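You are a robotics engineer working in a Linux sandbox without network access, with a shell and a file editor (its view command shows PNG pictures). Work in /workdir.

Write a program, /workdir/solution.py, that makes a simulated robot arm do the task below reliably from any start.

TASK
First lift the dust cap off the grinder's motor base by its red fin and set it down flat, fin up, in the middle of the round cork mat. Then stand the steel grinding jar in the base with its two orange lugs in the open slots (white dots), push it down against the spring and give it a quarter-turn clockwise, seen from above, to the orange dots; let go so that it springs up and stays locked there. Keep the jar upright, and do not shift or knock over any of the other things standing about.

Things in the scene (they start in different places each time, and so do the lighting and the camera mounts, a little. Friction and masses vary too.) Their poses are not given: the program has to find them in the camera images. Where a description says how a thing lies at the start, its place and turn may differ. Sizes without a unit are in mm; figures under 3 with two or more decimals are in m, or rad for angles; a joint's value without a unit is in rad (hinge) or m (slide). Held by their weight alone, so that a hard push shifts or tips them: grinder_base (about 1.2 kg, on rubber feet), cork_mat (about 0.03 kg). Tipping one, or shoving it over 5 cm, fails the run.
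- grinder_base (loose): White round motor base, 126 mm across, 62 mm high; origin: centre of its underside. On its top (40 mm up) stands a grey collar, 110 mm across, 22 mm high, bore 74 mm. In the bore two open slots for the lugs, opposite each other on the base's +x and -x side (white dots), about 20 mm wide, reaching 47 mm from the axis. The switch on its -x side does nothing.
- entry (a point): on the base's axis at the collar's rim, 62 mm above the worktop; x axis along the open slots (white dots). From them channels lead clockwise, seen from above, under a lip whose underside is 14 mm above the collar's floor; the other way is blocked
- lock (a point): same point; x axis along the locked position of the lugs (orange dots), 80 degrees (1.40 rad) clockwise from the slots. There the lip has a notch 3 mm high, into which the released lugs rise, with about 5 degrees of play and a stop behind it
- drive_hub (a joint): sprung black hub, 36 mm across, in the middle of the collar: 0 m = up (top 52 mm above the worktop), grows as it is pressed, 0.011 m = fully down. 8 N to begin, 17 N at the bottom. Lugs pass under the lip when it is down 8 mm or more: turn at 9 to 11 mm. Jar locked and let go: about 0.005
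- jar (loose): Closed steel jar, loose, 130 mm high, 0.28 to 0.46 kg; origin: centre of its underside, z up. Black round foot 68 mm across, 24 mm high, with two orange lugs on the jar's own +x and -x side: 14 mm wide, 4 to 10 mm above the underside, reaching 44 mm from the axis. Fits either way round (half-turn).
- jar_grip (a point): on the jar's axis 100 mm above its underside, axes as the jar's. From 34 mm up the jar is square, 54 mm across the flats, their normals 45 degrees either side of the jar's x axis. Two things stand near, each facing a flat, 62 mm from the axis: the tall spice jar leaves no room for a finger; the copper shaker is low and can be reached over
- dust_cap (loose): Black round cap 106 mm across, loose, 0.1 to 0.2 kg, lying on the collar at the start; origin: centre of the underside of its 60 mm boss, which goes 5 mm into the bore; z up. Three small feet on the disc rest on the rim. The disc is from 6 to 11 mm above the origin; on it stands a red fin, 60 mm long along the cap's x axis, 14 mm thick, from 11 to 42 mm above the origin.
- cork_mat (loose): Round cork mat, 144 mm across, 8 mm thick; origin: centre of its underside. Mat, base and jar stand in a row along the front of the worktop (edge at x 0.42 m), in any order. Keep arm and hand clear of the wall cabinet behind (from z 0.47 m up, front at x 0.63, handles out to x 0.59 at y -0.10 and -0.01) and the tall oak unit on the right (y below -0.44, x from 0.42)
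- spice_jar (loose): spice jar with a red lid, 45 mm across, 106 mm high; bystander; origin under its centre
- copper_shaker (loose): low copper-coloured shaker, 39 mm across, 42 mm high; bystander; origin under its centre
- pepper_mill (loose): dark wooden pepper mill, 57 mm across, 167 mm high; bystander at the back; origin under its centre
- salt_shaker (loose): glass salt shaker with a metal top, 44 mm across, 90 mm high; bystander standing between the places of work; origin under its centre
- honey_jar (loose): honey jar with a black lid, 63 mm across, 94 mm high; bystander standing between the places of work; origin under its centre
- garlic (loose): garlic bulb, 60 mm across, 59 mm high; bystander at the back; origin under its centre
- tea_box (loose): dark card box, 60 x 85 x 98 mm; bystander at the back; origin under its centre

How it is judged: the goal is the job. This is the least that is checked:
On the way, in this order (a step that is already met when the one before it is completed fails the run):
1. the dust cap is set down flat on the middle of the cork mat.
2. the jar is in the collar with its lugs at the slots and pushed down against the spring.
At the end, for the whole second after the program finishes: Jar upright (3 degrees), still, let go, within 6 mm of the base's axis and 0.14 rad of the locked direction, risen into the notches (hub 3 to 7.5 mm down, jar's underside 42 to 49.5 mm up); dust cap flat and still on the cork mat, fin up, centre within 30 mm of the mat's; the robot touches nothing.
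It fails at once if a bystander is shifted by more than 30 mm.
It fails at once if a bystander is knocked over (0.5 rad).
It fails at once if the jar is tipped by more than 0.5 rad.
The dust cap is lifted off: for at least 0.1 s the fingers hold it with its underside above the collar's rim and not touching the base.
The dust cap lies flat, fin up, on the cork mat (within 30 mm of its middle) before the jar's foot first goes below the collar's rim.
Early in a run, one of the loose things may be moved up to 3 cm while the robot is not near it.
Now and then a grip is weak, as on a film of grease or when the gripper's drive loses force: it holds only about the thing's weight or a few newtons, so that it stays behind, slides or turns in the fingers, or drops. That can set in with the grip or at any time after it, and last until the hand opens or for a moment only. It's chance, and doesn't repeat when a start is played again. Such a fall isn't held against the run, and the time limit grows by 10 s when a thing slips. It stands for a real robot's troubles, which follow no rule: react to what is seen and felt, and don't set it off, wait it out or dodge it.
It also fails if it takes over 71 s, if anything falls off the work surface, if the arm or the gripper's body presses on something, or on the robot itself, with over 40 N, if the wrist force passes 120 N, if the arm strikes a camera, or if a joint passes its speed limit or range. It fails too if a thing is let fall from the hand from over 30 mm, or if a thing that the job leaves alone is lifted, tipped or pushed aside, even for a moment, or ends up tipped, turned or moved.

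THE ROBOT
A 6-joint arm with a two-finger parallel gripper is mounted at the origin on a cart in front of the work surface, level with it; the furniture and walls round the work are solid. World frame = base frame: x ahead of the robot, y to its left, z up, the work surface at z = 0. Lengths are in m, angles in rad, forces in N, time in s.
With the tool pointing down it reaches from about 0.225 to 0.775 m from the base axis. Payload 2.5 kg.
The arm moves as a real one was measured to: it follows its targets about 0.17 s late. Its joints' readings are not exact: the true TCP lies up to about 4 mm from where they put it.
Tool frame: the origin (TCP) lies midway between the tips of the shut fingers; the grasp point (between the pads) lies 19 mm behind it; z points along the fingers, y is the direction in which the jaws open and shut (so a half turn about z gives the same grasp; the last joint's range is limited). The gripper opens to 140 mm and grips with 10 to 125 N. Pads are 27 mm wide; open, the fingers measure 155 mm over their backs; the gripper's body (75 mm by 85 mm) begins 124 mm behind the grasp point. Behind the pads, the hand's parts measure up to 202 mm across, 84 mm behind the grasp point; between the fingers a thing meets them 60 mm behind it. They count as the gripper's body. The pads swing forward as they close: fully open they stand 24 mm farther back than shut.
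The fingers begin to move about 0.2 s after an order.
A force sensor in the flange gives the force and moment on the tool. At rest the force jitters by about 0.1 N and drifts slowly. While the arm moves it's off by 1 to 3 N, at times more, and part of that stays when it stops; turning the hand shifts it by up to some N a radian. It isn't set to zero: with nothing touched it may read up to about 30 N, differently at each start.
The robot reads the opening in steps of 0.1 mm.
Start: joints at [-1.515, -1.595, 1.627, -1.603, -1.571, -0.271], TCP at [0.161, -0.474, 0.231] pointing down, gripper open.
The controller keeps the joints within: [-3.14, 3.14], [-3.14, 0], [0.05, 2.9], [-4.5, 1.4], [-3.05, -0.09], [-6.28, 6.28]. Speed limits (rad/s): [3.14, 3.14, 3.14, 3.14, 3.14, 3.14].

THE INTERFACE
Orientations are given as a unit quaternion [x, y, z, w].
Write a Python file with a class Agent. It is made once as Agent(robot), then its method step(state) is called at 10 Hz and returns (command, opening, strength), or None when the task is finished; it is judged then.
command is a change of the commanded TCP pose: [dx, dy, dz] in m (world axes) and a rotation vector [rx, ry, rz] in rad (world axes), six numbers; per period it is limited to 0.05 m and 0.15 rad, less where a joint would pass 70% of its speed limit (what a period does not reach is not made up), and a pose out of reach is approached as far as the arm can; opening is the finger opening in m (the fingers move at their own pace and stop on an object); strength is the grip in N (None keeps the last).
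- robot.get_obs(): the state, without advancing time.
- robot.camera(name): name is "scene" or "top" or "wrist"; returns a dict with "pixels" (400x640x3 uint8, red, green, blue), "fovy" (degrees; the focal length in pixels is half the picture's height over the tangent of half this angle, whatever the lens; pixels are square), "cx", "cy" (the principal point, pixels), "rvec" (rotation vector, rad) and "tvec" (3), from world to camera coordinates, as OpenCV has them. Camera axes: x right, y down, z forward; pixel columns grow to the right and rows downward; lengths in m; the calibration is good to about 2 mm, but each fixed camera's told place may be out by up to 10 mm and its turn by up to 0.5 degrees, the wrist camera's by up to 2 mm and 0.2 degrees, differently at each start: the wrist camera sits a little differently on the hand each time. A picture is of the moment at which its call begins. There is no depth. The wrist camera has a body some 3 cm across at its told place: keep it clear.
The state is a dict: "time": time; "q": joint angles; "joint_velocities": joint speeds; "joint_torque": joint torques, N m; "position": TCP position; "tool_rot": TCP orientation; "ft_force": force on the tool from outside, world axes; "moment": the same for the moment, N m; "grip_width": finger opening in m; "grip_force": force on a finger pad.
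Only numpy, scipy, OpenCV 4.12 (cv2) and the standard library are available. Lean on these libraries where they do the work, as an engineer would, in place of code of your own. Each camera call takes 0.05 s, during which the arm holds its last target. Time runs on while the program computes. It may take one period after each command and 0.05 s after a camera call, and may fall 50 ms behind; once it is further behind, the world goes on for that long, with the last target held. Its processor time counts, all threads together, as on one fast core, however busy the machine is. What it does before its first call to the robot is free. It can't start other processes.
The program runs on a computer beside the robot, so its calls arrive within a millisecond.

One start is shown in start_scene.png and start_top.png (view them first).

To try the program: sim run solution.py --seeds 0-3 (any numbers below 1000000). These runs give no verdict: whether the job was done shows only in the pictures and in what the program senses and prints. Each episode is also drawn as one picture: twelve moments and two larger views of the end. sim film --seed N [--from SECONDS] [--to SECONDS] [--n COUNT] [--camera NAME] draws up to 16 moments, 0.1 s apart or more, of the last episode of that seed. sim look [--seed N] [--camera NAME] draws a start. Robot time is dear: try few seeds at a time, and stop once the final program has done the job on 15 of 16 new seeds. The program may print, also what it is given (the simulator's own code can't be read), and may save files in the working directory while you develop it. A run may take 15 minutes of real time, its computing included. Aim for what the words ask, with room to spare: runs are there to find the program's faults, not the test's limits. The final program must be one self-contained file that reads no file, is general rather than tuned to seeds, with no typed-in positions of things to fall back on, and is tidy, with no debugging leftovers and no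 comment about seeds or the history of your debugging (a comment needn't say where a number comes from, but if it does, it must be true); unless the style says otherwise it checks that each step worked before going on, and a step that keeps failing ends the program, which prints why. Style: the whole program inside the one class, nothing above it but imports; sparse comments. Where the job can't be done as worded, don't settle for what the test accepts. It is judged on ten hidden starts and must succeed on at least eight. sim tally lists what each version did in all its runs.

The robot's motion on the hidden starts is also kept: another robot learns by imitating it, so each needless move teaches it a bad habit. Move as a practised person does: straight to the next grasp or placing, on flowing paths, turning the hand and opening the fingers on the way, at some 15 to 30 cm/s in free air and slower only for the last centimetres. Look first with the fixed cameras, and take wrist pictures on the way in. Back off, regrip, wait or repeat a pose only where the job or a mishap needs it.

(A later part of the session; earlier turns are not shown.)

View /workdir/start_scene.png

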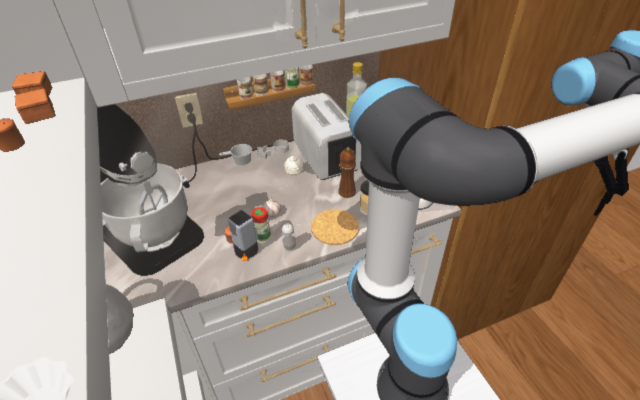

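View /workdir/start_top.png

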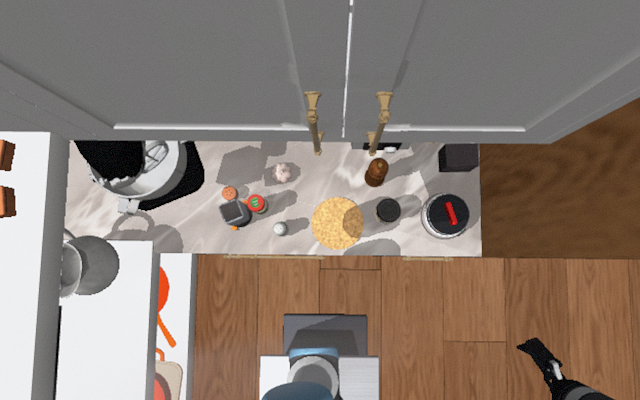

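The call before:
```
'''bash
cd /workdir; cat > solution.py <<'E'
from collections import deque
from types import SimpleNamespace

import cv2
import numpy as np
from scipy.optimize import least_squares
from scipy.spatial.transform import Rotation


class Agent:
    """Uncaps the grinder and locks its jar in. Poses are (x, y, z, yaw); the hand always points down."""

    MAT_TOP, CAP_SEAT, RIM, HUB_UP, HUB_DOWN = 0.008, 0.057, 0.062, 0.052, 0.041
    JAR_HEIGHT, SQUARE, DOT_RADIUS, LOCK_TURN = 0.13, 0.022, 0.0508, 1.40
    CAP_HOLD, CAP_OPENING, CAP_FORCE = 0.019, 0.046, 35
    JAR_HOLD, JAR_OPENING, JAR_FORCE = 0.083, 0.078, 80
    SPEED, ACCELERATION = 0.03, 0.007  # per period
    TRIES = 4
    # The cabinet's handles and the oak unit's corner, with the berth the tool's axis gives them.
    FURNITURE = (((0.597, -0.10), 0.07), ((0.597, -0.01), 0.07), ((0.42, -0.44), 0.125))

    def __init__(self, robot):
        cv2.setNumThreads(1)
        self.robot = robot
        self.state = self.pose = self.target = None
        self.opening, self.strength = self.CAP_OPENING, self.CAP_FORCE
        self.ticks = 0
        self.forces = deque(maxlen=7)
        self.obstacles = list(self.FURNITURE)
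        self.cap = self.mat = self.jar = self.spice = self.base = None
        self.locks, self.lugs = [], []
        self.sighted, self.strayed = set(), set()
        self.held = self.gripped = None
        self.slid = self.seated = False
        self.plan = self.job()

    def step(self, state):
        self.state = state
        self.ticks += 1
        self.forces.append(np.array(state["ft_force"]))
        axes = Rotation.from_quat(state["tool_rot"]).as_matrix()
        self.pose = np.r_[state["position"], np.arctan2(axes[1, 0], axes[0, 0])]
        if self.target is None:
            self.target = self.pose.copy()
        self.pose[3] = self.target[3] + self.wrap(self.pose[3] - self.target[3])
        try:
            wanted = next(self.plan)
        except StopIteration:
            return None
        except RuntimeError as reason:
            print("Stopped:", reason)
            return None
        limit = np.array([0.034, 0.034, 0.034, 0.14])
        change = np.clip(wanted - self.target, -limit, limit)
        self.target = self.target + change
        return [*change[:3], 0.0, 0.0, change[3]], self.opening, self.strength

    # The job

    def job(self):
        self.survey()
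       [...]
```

```text
seed 2: ran (22.55 s)
  peaks : {'wrist_N': 28.73, 'joint_speed': 0.3}
    lock rise 6.1 z 47.4 yaw 0.003 off 1.9 locks 4 sd 0.002
    Done: the cap is on the mat and the jar is locked.
seed 2 drawn, picture: /workdir/pics/film_42_2.png
1 run
0.00 * travel [ 160.5 -473.5  231.2  -71.3] 231.3 [0.0 0.0 0.0] 140.0 0 [508.4 -28.9] None
0.15   travel [ 160.7 -473.3  231.2  -71.2] 231.3 [-0.4 -0.2 -0.0] 140.0 0 [508.4 -28.9] None
0.25 * travel [ 162.2 -471.4  231.2  -71.0] 231.3 [ 0.1 -1.8  0.2] 140.0 0 [508.4 -28.9] None
0.40   travel [ 167.8 -464.2  231.2  -69.9] 231.3 [-0.9 -1.4 -0.3] 105.2 0 [508.4 -28.9] None
0.50   travel [ 175.2 -454.9  231.2  -68.5] 231.3 [-1.2 -1.9 -0.3] 80.2 0 [508.4 -28.9] None
0.60 * travel [ 187.1 -440.1  231.3  -66.2] 231.3 [-1.0 -1.0 -0.9] 55.1 0 [508.4 -28.9] None
0.75   travel [ 206.9 -415.0  231.5  -62.5] 231.3 [-0.1 -1.6 -0.6] 46.0 0 [508.4 -28.9] None
0.85   travel [ 221.0 -397.2  231.4  -59.8] 231.3 [-0.5 -0.6  0.1] 46.0 0 [508.4 -28.9] None
0.95 * travel [ 237.5 -376.4  231.4  -56.7] 231.3 [-0.3  0.1  0.7] 46.0 0 [508.4 -28.9] None
1.10   travel [ 259.5 -348.2  231.4  -52.4] 231.3 [-0.5 -1.0  0.1] 46.0 0 [508.4 -28.9] None
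1.20   travel [ 273.8 -329.9  231.3  -49.7] 231.3 [-1.5 -0.2 -0.3] 46.0 0 [508.4 -28.9] None
1.30 * travel [ 290.4 -309.0  231.3  -46.6] 231.3 [-0.3 -1.4 -0.4] 46.0 0 [508.4 -28.9] None
1.45   travel [ 312.3 -280.7  231.4  -42.3] 231.3 [-0.5 -0.4 -1.0] 46.0 0 [508.4 -28.9] None
1.55   travel [ 326.7 -262.4  231.3  -39.6] 231.3 [-0.1 -0.0 -0.8] 46.0 0 [508.4 -28.9] None
1.65 * travel [ 343.2 -241.5  231.3  -36.4] 231.3 [-0.3  0.1 -0.0] 46.0 0 [500.5 -27.2] None
1.80   travel [ 364.9 -213.1  231.3  -32.2] 231.3 [-0.7 -0.5 -0.1] 46.0 0 [500.5 -27.2] None
1.90   travel [ 378.0 -194.5  231.3  -29.2] 231.3 [-0.9 -0.1  1.5] 46.0 0 [500.5 -27.2] None
2.00 * travel [ 392.9 -173.3  231.4  -25.8] 231.3 [-1.5  1.4 -0.6] 46.0 0 [499.5 -27.2] None
2.15   travel [ 413.1 -144.6  231.4  -21.1] 229.0 [-1.0 -0.5 -0.4] 46.0 0 [499.5 -27.2] None
2.25   travel [ 426.6 -126.2  231.2  -18.2] 221.9 [-1.9 -0.3  0.4] 46.0 0 [499.5 -27.2] None
2.35 * travel [ 442.3 -105.2  229.6  -14.9] 210.2 [-0.1  1.2  0.5] 46.0 0 [499.0 -27.2] None
2.50   travel [462.9 -76.9 223.1 -10.6] 193.8 [-0.6  0.4  0.3] 46.0 0 [499.0 -27.2] None
2.60   travel [474.7 -61.3 214.9  -8.2] 173.7 [0.2 0.6 1.6] 46.0 0 [499.0 -27.2] None
2.70 * travel [485.3 -47.0 201.5  -6.1] 153.6 [-0.1  0.8  1.3] 46.0 0 [498.2 -27.7] None
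2.85   travel [494.7 -33.6 178.9  -4.1] 133.5 [-0.7  1.9  0.3] 46.0 0 [498.2 -27.7] None
2.95   travel [497.6 -29.9 163.0  -3.5] 113.4 [-0.2  0.8  0.9] 46.0 0 [498.2 -27.7] None
3.05 * travel [498.5 -28.4 144.3  -3.1] 96.9 [-0.2  0.2  0.9] 46.0 0 [497.9 -28.2] None
3.20   travel [498.5 -27.8 119.3  -3.0] 85.2 [-0.6  0.9  0.9] 46.0 0 [497.9 -28.2] None
3.30   travel [498.5 -28.0 105.5  -3.2] 78.1 [0.2 0.4 0.6] 46.0 0 [497.9 -28.2] None
3.40 * travel [498.2 -28.0  92.8  -3.3] 75.7 [ 0.2  1.2 -0.2] 46.0 0 [497.7 -28.5] None
3.55   settle [497.9 -28.1  81.2  -3.5] 75.7 [0.2 0.9 0.4] 46.0 0 [497.7 -28.5] None
3.65   grip [497.9 -28.2  77.8  -3.5] 75.7 [-0.1  0.7  0.1] 46.0 0 [497.7 -28.5] None
3.75   grip [497.8 -28.3  76.3  -3.5] 75.7 [-0.6  1.1  0.8] 46.0 0 [497.7 -28.5] None
3.85   grip [497.8 -28.3  75.9  -3.5] 75.7 [-0.3  1.3  1.1] 46.0 0 [497.7 -28.5] None
3.95   grip [497.8 -28.3  75.7  -3.5] 75.7 [-0.3  1.3  1.2] 23.7 0 [497.7 -28.5] None
4.05 * travel [497.9 -28.3  75.8  -3.5] 78.7 [-1.3  1.1  4.2] 12.4 37 [497.7 -28.5] None
4.25   travel [497.8 -28.3  76.0  -3.5] 87.8 [ 0.1  1.1 -0.7] 12.4 36 [497.7 -28.5] None
4.35   travel [497.6 -28.2  78.0  -3.5] 103.0 [ 0.3  1.3 -1.8] 12.4 36 [497.7 -28.5] None
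4.45 * travel [497.6 -28.2  84.3  -3.5] 122.8 [ 0.2  2.2 -2.2] 12.4 36 [497.7 -28.5] None
4.60   travel [497.8 -28.0  99.7  -3.5] 138.0 [ 0.2  0.6 -2.4] 12.4 36 [497.7 -28.5] None
4.70   travel [498.0 -25.6 113.5  -3.5] 147.1 [ 0.2 -0.6 -1.1] 12.4 36 [497.7 -28.5] None
4.80 * travel [498.4 -18.4 128.5  -3.5] 150.1 [ 0.4  0.5 -1.2] 12.4 36 [497.7 -28.5] None
4.95   travel [498.9  -1.0 143.1  -3.5] 150.1 [-0.4 -0.3 -1.5] 12.4 36 [497.7 -28.5] None
5.05   travel [499.4  16.6 147.4  -3.5] 150.1 [-1.2 -0.6 -1.1] 12.4 36 [497.7 -28.5] None
5.15 * travel [500.2  41.4 149.2  -3.5] 150.1 [-0.7 -0.6 -1.4] 12.4 36 [497.7 -28.5] None
5.30   travel [500.9  77.6 149.9  -3.5] 150.1 [-0.7  0.6 -2.0] 12.4 36 [497.7 -28.5] None
5.40   travel [501.6 101.7 150.0  -3.5] 147.7 [-0.3  1.3 -0.8] 12.4 36 [497.7 -28.5] None
5.50 * travel [502.4 129.6 149.9  -3.5] 140.4 [-1.6  0.3 -1.3] 12.4 36 [496.1 -26.7] None
5.65   travel [503.0 166.8 147.7  -3.5] 128.3 [-0.3  1.1 -1.2] 12.4 36 [496.1 -26.7] None
5.75   travel [503.6 187.6 142.9  -3.5] 111.4 [-0.0  0.5 -0.5] 12.4 36 [496.1 -26.7] None
5.85 * travel [504.0 206.4 133.5  -3.5] 90.6 [-0.4  0.9 -0.1] 12.4 36 [495.8 -27.0] None
6.00   travel [504.0 223.9 115.1  -3.5] 69.8 [-0.0  1.4 -0.2] 12.4 36 [495.8 -27.0] None
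6.10   travel [503.8 229.0  99.8  -3.5] 52.9 [-0.4  1.9 -0.7] 12.4 36 [495.8 -27.0] None
6.20 * travel [503.2 231.1  81.0  -3.5] 40.8 [ 0.9  1.7 -1.3] 12.4 36 [495.8 -27.0] None
6.35   travel [502.3 231.8  58.3  -3.5] 33.5 [-0.5  2.1 -0.9] 12.4 36 [495.8 -27.0] None
6.45   travel [502.2 232.0  47.4  -3.5] 31.1 [-0.4  1.1 -0.6] 12.4 36 [495.8 -27.0] None
6.55   touch_do [502.0 232.0  38.8  -3.5] 30.3 [ 0.5  1.0 -1.5] 12.4 36 [495.8 -27.0] None
6.65   touch_do [501.9 232.0  33.8  -3.5] 29.5 [-0.2  1.2 -1.6] 12.4 36 [495.8 -27.0] None
6.75   touch_do [501.9 232.0  31.3  -3.5] 28.7 [ 0.7  1.4 -1.2] 12.4 36 [495.8 -27.0] None
6.85   touch_do [501.9 232.0  30.1  -3.5] 27.9 [ 0.6  0.8 -0.5] 12.4 36 [495.8 -27.0] None
6.95   touch_do [501.9 232.0  29.1  -3.5] 27.1 [ 0.2  1.4 -1.1] 12.4 36 [495.8 -27.0] None
7.05   touch_do [501.9 232.0  28.3  -3.5] 26.3 [-0.1  0.9 -0.5] 12.4 36 [495.8 -27.0] None
7.15   touch_do [501.9 232.0  27.5  -3.5] 25.5 [-0.2  1.5 -0.2] 12.4 36 [495.8 -27.0] None
7.25   touch_do [502.0 232.0  26.8  -3.5] 26.8 [-2.6  0.5  6.5] 12.4 37 [495.8 -27.0] None
7.35   release [502.4 232.1  26.7  -3.5] 26.8 [-3.3  0.7 11.1] 12.4 38 [495.8 -27.0] None
7.45   release [502.3 232.1  26.8  -3.5] 26.8 [-0.7  1.5  3.6] 12.4 37 [495.8 -27.0] None
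7.55   release [502.2 232.1  26.9  -3.5] 26.8 [-0.2  1.6  1.9] 12.4 37 [495.8 -27.0] None
7.65   release [502.0 232.0  26.8  -3.5] 26.8 [-0.9  1.1  0.4] 34.8 0 [495.8 -27.0] None
7.75 * travel [502.0 232.0  26.8  -3.5] 30.2 [-1.0  1.4  0.1] 46.0 0 [495.8 -27.0] None
7.95   travel [502.0 232.0  27.0  -3.5] 40.4 [-0.9  1.2  0.2] 46.0 0 [495.8 -27.0] None
8.05   travel [501.9 232.0  29.4  -3.5] 57.5 [-0.0  1.7 -0.5] 46.0 0 [495.8 -27.0] None
8.15 * travel [501.8 232.0  36.6  -3.5] 81.3 [ 0.1  0.4 -1.1] 46.0 0 [495.8 -27.0] None
8.30   travel [502.1 232.0  54.0  -3.5] 110.5 [-0.4  2.1 -1.8] 46.0 0 [495.8 -27.0] None
8.40   travel [502.1 231.7  71.2  -3.6] 134.4 [ 0.5  1.7 -1.8] 46.0 0 [495.8 -27.0] None
8.50 * travel [502.6 229.3  95.3  -3.9] 151.5 [ 0.3  0.8 -1.0] 46.0 0 [495.8 -27.0] None
8.65   travel [502.7 219.7 126.7  -5.1] 161.7 [ 0.4  1.8 -0.2] 46.0 0 [495.8 -27.0] None
8.75   travel [502.5 207.3 141.9  -6.7] 165.1 [ 0.9  2.3 -1.2] 46.0 0 [495.8 -27.0] None
8.85 * travel [502.6 187.3 154.2  -9.3] 165.1 [-0.8  2.4  1.2] 46.0 0 [495.3 -29.0] None
9.00   travel [502.3 153.9 163.0 -13.6] 165.1 [-1.3  2.1  0.3] 46.0 0 [495.3 -29.0] None
9.10   travel [502.2 130.2 164.5 -16.6] 165.1 [-0.1  1.6  0.3] 46.0 0 [495.3 -29.0] None
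9.20 * travel [502.2 102.4 165.0 -20.2] 165.1 [ 0.8  2.3 -1.8] 68.3 0 [496.0 -28.4] None
9.35   travel [501.8  65.1 165.1 -25.0] 165.1 [1.0 2.5 1.1] 78.0 0 [496.0 -28.4] None
9.45   travel [501.7  40.8 165.2 -28.2] 165.1 [0.5 1.6 0.3] 78.0 0 [496.0 -28.4] None
9.55 * travel [501.7  12.9 165.1 -31.8] 165.1 [ 1.1  1.5 -0.7] 78.0 0 [497.4 -28.2] None
9.70   travel [501.3 -24.5 165.1 -36.6] 165.1 [0.9 0.6 0.3] 78.0 0 [497.4 -28.2] None
9.80   travel [501.2 -48.8 165.2 -39.8] 165.1 [ 0.3  0.3 -0.5] 78.0 0 [497.4 -28.2] None
9.90 * travel [501.2 -76.6 165.1 -43.4] 165.1 [ 0.3  0.3 -0.3] 78.0 0 [498.4 -27.9] None
10.05   travel [ 500.8 -114.1  165.1  -48.2] 165.1 [0.5 1.3 0.9] 78.0 0 [498.4 -27.9] None
10.15   travel [ 500.7 -138.4  165.2  -51.4] 165.1 [-0.5  0.8 -0.6] 78.0 0 [498.4 -27.9] None
10.25 * travel [ 500.7 -166.3  165.2  -55.0] 165.1 [ 0.0 -1.0  0.0] 78.0 0 [499.5 -27.6] None
10.40   travel [ 499.9 -203.8  165.1  -59.8] 165.1 [-0.3  0.9 -0.4] 78.0 0 [499.5 -27.6] None
10.50   travel [ 497.3 -227.4  165.2  -63.2] 165.1 [-0.2  0.7  0.5] 78.0 0 [499.5 -27.6] None
10.60 * travel [ 494.4 -251.3  165.2  -66.7] 163.1 [-0.3 -0.4 -0.2] 78.0 0 [499.5 -27.6] None
10.75   travel [ 491.4 -276.7  164.9  -70.6] 156.9 [ 0.4 -0.4 -0.4] 78.0 0 [499.5 -27.6] None
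10.85   travel [ 490.9 -286.5  163.5  -72.3] 146.7 [-0.3 -1.3  0.6] 78.0 0 [499.5 -27.6] None
10.95 * travel [ 490.8 -292.2  159.2  -73.5] 132.3 [ 0.5 -1.1  0.8] 78.0 0 [499.5 -27.6] None
11.10   travel [ 490.9 -294.7  148.7  -74.5] 115.8 [-0.6 -0.1  1.3] 78.0 0 [499.5 -27.6] None
11.20   travel [ 491.6 -295.0  138.4  -74.8] 101.4 [0.0 0.1 1.7] 78.0 0 [499.5 -27.6] None
11.30 * travel [ 492.0 -295.0  124.3  -75.0] 91.2 [-0.2 -0.3  0.8] 78.0 0 [499.5 -27.6] None
11.45   travel [ 492.2 -294.7  105.9  -75.2] 85.0 [-0.3 -0.7  0.4] 78.0 0 [499.5 -27.6] None
11.55   travel [ 492.3 -294.6   96.9  -75.2] 83.0 [-0.1 -0.3  0.4] 78.0 0 [499.5 -27.6] None
11.65   settle [ 492.3 -294.4   89.5  -75.2] 83.0 [ 0.0 -1.0 -0.1] 78.0 0 [499.5 -27.6] None
11.75   grip [ 492.4 -294.4   85.4  -75.2] 83.0 [ 0.8 -0.4  0.4] 78.0 0 [499.5 -27.6] None
11.85   grip [ 492.4 -294.3   83.7  -75.2] 83.0 [ 0.8 -0.5  0.8] 78.0 0 [499.5 -27.6] None
11.95   grip [ 492.4 -294.3   83.2  -75.2] 83.0 [ 0.5 -0.6  1.2] 78.0 0 [499.5 -27.6] None
12.05   grip [ 492.4 -294.4   83.1  -75.2] 83.0 [ 0.8 -0.7  0.8] 55.7 0 [499.5 -27.6] None
12.15 * travel [ 492.6 -294.6   83.4  -75.2] 86.2 [ 1.0 -0.6  4.5] 52.4 83 [499.5 -27.6] [  0.2   0.0 -83.4   0.1]
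12.30 * travel [ 492.5 -294.5   83.5  -75.2] 95.8 [ 0.7 -0.5 -2.2] 52.4 82 [499.5 -27.6] [  0.1   0.0 -83.5   0.1]
12.45   travel [ 492.2 -294.1   85.8  -75.2] 111.9 [ 0.4 -0.5 -4.2] 52.4 82 [499.5 -27.6] [  0.1   0.0 -83.5   0.1]
12.55   travel [ 492.1 -294.1   92.1  -75.2] 134.3 [ 0.1 -1.2 -5.1] 52.4 82 [499.5 -27.6] [  0.1   0.0 -83.5   0.1]
12.65 * travel [ 492.2 -294.2  104.6  -75.2] 161.8 [-0.1 -0.8 -4.1] 52.4 82 [499.5 -27.6] [  0.3   0.1 -83.4   0.1]
12.80   travel [ 492.5 -294.4  128.8  -75.2] 184.2 [ 0.1  0.3 -5.0] 52.4 82 [499.5 -27.6] [  0.3   0.1 -83.4   0.1]
12.90   travel [ 492.5 -294.5  148.6  -75.2] 200.3 [-0.4  0.0 -4.1] 52.4 82 [499.5 -27.6] [  0.3   0.1 -83.4   0.1]
13.00 * travel [ 492.7 -294.4  170.5  -75.2] 209.9 [ 0.1 -1.4 -3.4] 52.4 82 [499.5 -27.6] [  0.2   0.0 -83.4   0.2]
13.15   travel [ 492.7 -291.5  194.1  -75.4] 213.1 [ 0.5 -1.5 -2.6] 52.4 82 [499.5 -27.6] [  0.2   0.0 -83.4   0.2]
13.25   travel [ 492.7 -284.9  203.5  -75.6] 213.1 [-0.2 -0.6 -1.9] 52.4 82 [499.5 -27.6] [  0.2   0.0 -83.4   0.2]
13.35 * travel [ 493.1 -272.3  209.3  -76.1] 213.1 [ 0.0 -2.1 -4.1] 52.4 82 [499.5 -27.6] [  0.2   0.0 -83.5   0.1]
13.50   travel [ 493.8 -248.2  212.3  -77.1] 213.1 [ 0.2 -2.4 -2.9] 52.4 82 [499.5 -27.6] [  0.2   0.0 -83.5   0.1]
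13.60   travel [ 494.4 -227.8  212.6  -77.9] 213.1 [-0.5 -2.4 -3.4] 52.4 82 [499.5 -27.6] [  0.2   0.0 -83.5   0.1]
13.70 * travel [ 495.3 -202.7  212.8  -78.9] 213.1 [-0.6 -2.5 -3.6] 52.4 82 [500.9 -24.6] [  0.3   0.1 -83.3   0.2]
13.85   travel [ 496.1 -168.5  213.0  -80.2] 213.1 [-0.1 -2.8 -3.5] 52.4 82 [500.9 -24.6] [  0.3   0.1 -83.3   0.2]
13.95   travel [ 497.0 -145.8  212.9  -81.1] 213.1 [-0.4 -1.0 -2.8] 52.4 82 [500.9 -24.6] [  0.3   0.1 -83.3   0.2]
14.05 * travel [ 498.1 -119.5  212.9  -82.1] 213.1 [ 0.6 -0.9 -2.9] 52.4 82 [500.9 -24.6] [  0.2   0.0 -83.3   0.0]
14.20   travel [499.2 -84.8 212.9 -83.4] 210.7 [-0.7 -1.4 -2.9] 52.4 82 [500.9 -24.6] [  0.2   0.0 -83.3   0.0]
14.30   travel [499.8 -65.5 212.7 -84.2] 203.4 [ 0.8  0.7 -2.5] 52.4 82 [500.9 -24.6] [  0.2   0.0 -83.3   0.0]
14.40 * travel [500.3 -48.0 210.9 -84.8] 191.3 [ 0.4 -0.7 -2.9] 52.4 82 [499.2 -26.0] [  0.0   0.0 -83.7  -0.0]
14.55   travel [500.6 -31.9 204.3 -85.4] 174.4 [-0.7  0.1 -2.6] 52.4 82 [499.2 -26.0] [  0.0   0.0 -83.7  -0.0]
14.65   travel [500.4 -27.7 195.8 -85.6] 162.3 [ 0.1 -0.0 -1.3] 52.4 82 [499.2 -26.0] [  0.0   0.0 -83.7  -0.0]
14.75 * travel [500.0 -26.2 182.6 -85.7] 155.2 [ 0.3 -0.4 -2.6] 52.4 82 [499.4 -26.0] [  0.0   0.0 -83.8  -0.0]
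14.90   travel [499.3 -25.8 166.2 -85.8] 152.8 [-0.0 -0.4 -3.1] 52.4 82 [499.4 -26.0] [  0.0   0.0 -83.8  -0.0]
15.00   enter_co [499.2 -25.8 159.3 -85.8] 150.3 [-0.7 -0.1 -3.1] 52.4 82 [499.4 -26.0] [  0.0   0.0 -83.8  -0.0]
15.10 * enter_co [499.2 -25.9 154.8 -85.8] 147.8 [-1.4  0.5 -2.8] 52.4 82 [499.5 -26.3] [  0.0   0.0 -83.8  -0.0]
15.25   enter_co [499.2 -25.9 150.9 -85.8] 145.3 [-0.3 -0.4 -3.1] 52.4 82 [499.5 -26.3] [  0.0   0.0 -83.8  -0.0]
15.35 * enter_co [499.2 -26.1 148.8 -85.8] 142.9 [-0.5 -0.1 -2.9] 52.4 82 [499.4 -26.5] [  0.0   0.0 -83.9  -0.0]
15.50   enter_co [499.2 -26.2 145.8 -85.8] 140.4 [-0.4  0.2 -1.8] 52.4 82 [499.4 -26.5] [  0.0   0.0 -83.9  -0.0]
15.60 * enter_co [499.2 -26.3 143.8 -85.8] 137.9 [-0.8 -0.4 -2.2] 52.4 82 [499.3 -26.4] [ -0.0  -0.0 -83.9   0.1]
15.75   enter_co [499.2 -26.4 140.8 -85.8] 135.4 [-0.8 -0.4 -2.7] 52.4 82 [499.3 -26.4] [ -0.0  -0.0 -83.9   0.1]
15.85 * enter_co [499.2 -26.3 138.8 -85.8] 132.7 [-0.7  0.0 -2.3] 52.4 82 [499.4 -26.4] [  0.1   0.0 -83.7   0.0]
16.00   press_ja [499.1 -26.3 135.8 -85.8] 130.7 [-0.6 -0.6 -2.2] 52.4 82 [499.4 -26.4] [  0.1   0.0 -83.7   0.0]
16.10   press_ja [499.4 -26.4 134.2 -85.8] 128.7 [-2.1  0.3  6.4] 52.4 83 [499.4 -26.4] [  0.1   0.0 -83.7   0.0]
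16.20 * press_ja [499.5 -26.4 132.3 -85.8] 126.7 [-1.8 -0.1  7.7] 52.4 83 [499.4 -26.4] [ -0.0  -0.0 -83.8  -0.1]
16.35   press_ja [499.5 -26.4 129.8 -85.8] 126.1 [-1.9  0.0  9.5] 52.4 83 [499.4 -26.4] [ -0.0  -0.0 -83.8  -0.1]
16.45   press_ja [499.6 -26.5 128.4 -85.8] 125.5 [-2.3  0.2  9.9] 52.4 83 [499.4 -26.4] [ -0.0  -0.0 -83.8  -0.1]
16.55 * press_ja [499.6 -26.5 127.3 -85.8] 124.9 [-2.1 -0.1 11.2] 52.4 84 [499.4 -26.4] [ -0.0  -0.1 -83.8   0.0]
16.70   press_ja [499.6 -26.5 126.4 -85.8] 124.3 [-3.0  0.4 12.0] 52.4 84 [499.4 -26.4] [ -0.0  -0.1 -83.8   0.0]
16.80   press_ja [499.6 -26.5 125.9 -85.8] 123.7 [-3.5 -0.1 12.1] 52.4 84 [499.4 -26.4] [ -0.0  -0.1 -83.8   0.0]
16.90 * press_ja [499.7 -26.5 125.4 -85.8] 123.1 [-3.2 -0.3 13.0] 52.4 84 [499.4 -26.4] [ -0.0  -0.1 -83.8  -0.1]
17.05   press_ja [499.7 -26.5 124.7 -85.8] 122.5 [-3.3 -0.2 12.9] 52.4 84 [499.4 -26.4] [ -0.0  -0.1 -83.8  -0.1]
17.15   press_ja [499.7 -26.5 124.2 -85.8] 121.9 [-4.2  0.5 17.2] 52.4 84 [499.4 -26.4] [ -0.0  -0.1 -83.8  -0.1]
17.25 * press_ja [499.9 -26.6 124.1 -85.8] 123.9 [-5.2  0.5 23.4] 52.4 85 [499.4 -26.4] [ -0.1  -0.1 -83.9  -0.1]
17.40   turn_jar [500.2 -26.7 124.1 -85.8] 123.9 [-5.8  0.9 25.2] 52.4 85 [499.4 -26.4] [ -0.1  -0.1 -83.9  -0.1]
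17.50   turn_jar [500.0 -26.6 124.3 -85.8] 123.9 [-0.9 -0.3 12.5] 52.4 84 [499.4 -26.4] [ -0.1  -0.1 -83.9  -0.1]
17.60   turn_jar [500.0 -26.6 124.7 -86.3] 123.9 [-0.4 -0.7 13.2] 52.4 84 [499.4 -26.4] [ -0.1  -0.1 -83.9  -0.1]
17.70   turn_jar [500.1 -26.6 124.9 -87.7] 123.9 [-0.1 -1.0 12.3] 52.4 84 [499.4 -26.4] [ -0.1  -0.1 -83.9  -0.1]
17.80   turn_jar [500.1 -26.7 124.9 -90.2] 123.9 [-0.8 -1.4 13.1] 52.4 84 [499.4 -26.4] [ -0.1  -0.1 -83.9  -0.1]
17.90   turn_jar [500.1 -26.7 125.0 -93.9] 123.9 [-1.0 -1.1 12.7] 52.4 84 [499.4 -26.4] [ -0.1  -0.1 -83.9  -0.1]
18.00   turn_jar [500.1 -26.7 125.0 -98.6] 123.9 [-0.4 -1.3 12.8] 52.4 84 [499.4 -26.4] [ -0.1  -0.1 -83.9  -0.1]
18.10   turn_jar [ 500.1  -26.7  125.0 -103.8] 123.9 [-0.8 -0.5 12.4] 52.4 84 [499.4 -26.4] [ -0.1  -0.1 -83.9  -0.1]
18.20   turn_jar [ 500.1  -26.7  125.0 -109.2] 123.9 [-0.6 -1.5 13.5] 52.4 84 [499.4 -26.4] [ -0.1  -0.1 -83.9  -0.1]
18.30   turn_jar [ 500.1  -26.7  124.9 -114.6] 123.9 [-1.3 -0.7 13.1] 52.4 84 [499.4 -26.4] [ -0.1  -0.1 -83.9  -0.1]
18.40   turn_jar [ 500.1  -26.7  124.9 -120.1] 123.9 [-1.2 -1.5 12.5] 52.4 84 [499.4 -26.4] [ -0.1  -0.1 -83.9  -0.1]
18.50   turn_jar [ 500.1  -26.7  124.9 -125.5] 123.9 [-1.0  0.1 12.2] 52.4 84 [499.4 -26.4] [ -0.1  -0.1 -83.9  -0.1]
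18.60   turn_jar [ 500.1  -26.7  124.9 -131.0] 123.9 [-1.4 -1.2 12.0] 52.4 84 [499.4 -26.4] [ -0.1  -0.1 -83.9  -0.1]
18.70   turn_jar [ 500.1  -26.7  124.9 -136.4] 123.9 [-1.6 -1.8 13.5] 52.4 84 [499.4 -26.4] [ -0.1  -0.1 -83.9  -0.1]
18.80   turn_jar [ 500.1  -26.6  124.9 -141.9] 123.9 [-1.2 -0.6 13.3] 52.4 84 [499.4 -26.4] [ -0.1  -0.1 -83.9  -0.1]
18.90   turn_jar [ 500.1  -26.6  124.9 -147.3] 123.9 [-1.9 -0.8 12.2] 52.4 84 [499.4 -26.4] [ -0.1  -0.1 -83.9  -0.1]
19.00   turn_jar [ 500.1  -26.6  124.9 -152.7] 123.9 [-2.1 -0.8 11.9] 52.4 84 [499.4 -26.4] [ -0.1  -0.1 -83.9  -0.1]
19.10   turn_jar [ 500.1  -26.6  124.9 -157.4] 123.9 [-2.5 -0.9 12.6] 52.4 84 [499.4 -26.4] [ -0.1  -0.1 -83.9  -0.1]
19.20   turn_jar [ 500.1  -26.6  124.9 -161.2] 123.9 [-2.6 -1.1 12.8] 52.4 84 [499.4 -26.4] [ -0.1  -0.1 -83.9  -0.1]
19.30   turn_jar [ 500.1  -26.6  124.9 -163.8] 123.9 [-1.8 -0.8 13.0] 52.4 84 [499.4 -26.4] [ -0.1  -0.1 -83.9  -0.1]
19.40   turn_jar [ 500.1  -26.6  124.9 -165.2] 123.9 [-1.9 -1.2 12.8] 52.4 84 [499.4 -26.4] [ -0.1  -0.1 -83.9  -0.1]
19.50 * release [ 500.1  -26.6  124.9 -165.8] 123.9 [-1.7 -0.9 12.3] 52.4 84 [499.4 -26.4] [ -0.1  -0.1 -83.9  -0.1]
19.65   release [ 500.1  -26.6  124.9 -166.0] 123.9 [-2.2 -0.8 12.3] 52.4 84 [499.4 -26.4] [ -0.1  -0.1 -83.9  -0.1]
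19.75   release [ 500.1  -26.6  124.9 -166.0] 123.9 [-2.4 -0.9 12.5] 52.4 84 [499.4 -26.4] [ -0.1  -0.1 -83.9  -0.1]
19.85   release [ 499.4  -26.4  124.1 -166.0] 123.9 [-2.2 -1.0 -0.2] 74.7 0 [499.4 -26.4] [ -0.1  -0.1 -83.9  -0.1]
19.95 *  [ 499.4  -26.4  123.9 -166.0] 125.5 [-1.5 -0.8 -0.2] 78.0 0 [499.4 -26.4] [ -0.1  -0.1 -83.9  -0.1]
20.15    [ 499.3  -26.3  124.0 -166.0] 130.0 [-1.7 -0.7 -0.7] 78.0 0 [499.4 -26.4] [ -0.1  -0.1 -83.9  -0.1]
20.25    [ 499.3  -26.3  125.1 -166.0] 137.7 [-1.5 -0.5 -0.7] 78.0 0 [499.4 -26.4] [ -0.1  -0.1 -83.9  -0.1]
20.35    [ 499.3  -26.3  128.3 -166.0] 148.3 [-1.8 -1.4 -1.1] 78.0 0 [499.4 -26.4] [ -0.1  -0.1 -83.9  -0.1]
20.45    [ 499.3  -26.3  134.3 -166.0] 161.4 [-1.8 -1.0 -0.7] 78.0 0 [499.4 -26.4] [ -0.1  -0.1 -83.9  -0.1]
20.55    [ 499.4  -26.4  143.3 -166.0] 174.5 [-1.5 -0.8 -1.4] 78.0 0 [499.4 -26.4] [ -0.1  -0.1 -83.9  -0.1]
20.65    [ 499.5  -26.4  154.7 -166.0] 185.2 [-1.8  0.3 -0.6] 78.0 0 [499.4 -26.4] [ -0.1  -0.1 -83.9  -0.1]
20.75    [ 499.6  -26.4  167.0 -166.0] 192.8 [-1.8  0.0 -0.2] 78.0 0 [499.4 -26.4] [ -0.1  -0.1 -83.9  -0.1]
20.85    [ 499.6  -26.4  178.4 -166.0] 197.4 [-1.9 -1.1 -0.3] 78.0 0 [499.4 -26.4] [ -0.1  -0.1 -83.9  -0.1]
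20.95    [ 499.6  -26.4  187.5 -166.0] 198.9 [-1.6 -1.0 -0.3] 78.0 0 [499.4 -26.4] [ -0.1  -0.1 -83.9  -0.1]
21.05    [ 499.5  -26.4  193.7 -166.0] 198.9 [-1.8  0.4  0.1] 78.0 0 [499.4 -26.4] [ -0.1  -0.1 -83.9  -0.1]
21.15    [ 499.5  -26.4  197.1 -166.0] 198.9 [-2.1 -1.1 -0.3] 78.0 0 [499.4 -26.4] [ -0.1  -0.1 -83.9  -0.1]
21.25    [ 499.4  -26.4  198.4 -166.0] 198.9 [-2.2 -0.8 -0.5] 78.0 0 [499.4 -26.4] [ -0.1  -0.1 -83.9  -0.1]
cpu 0.027112181999999985
```

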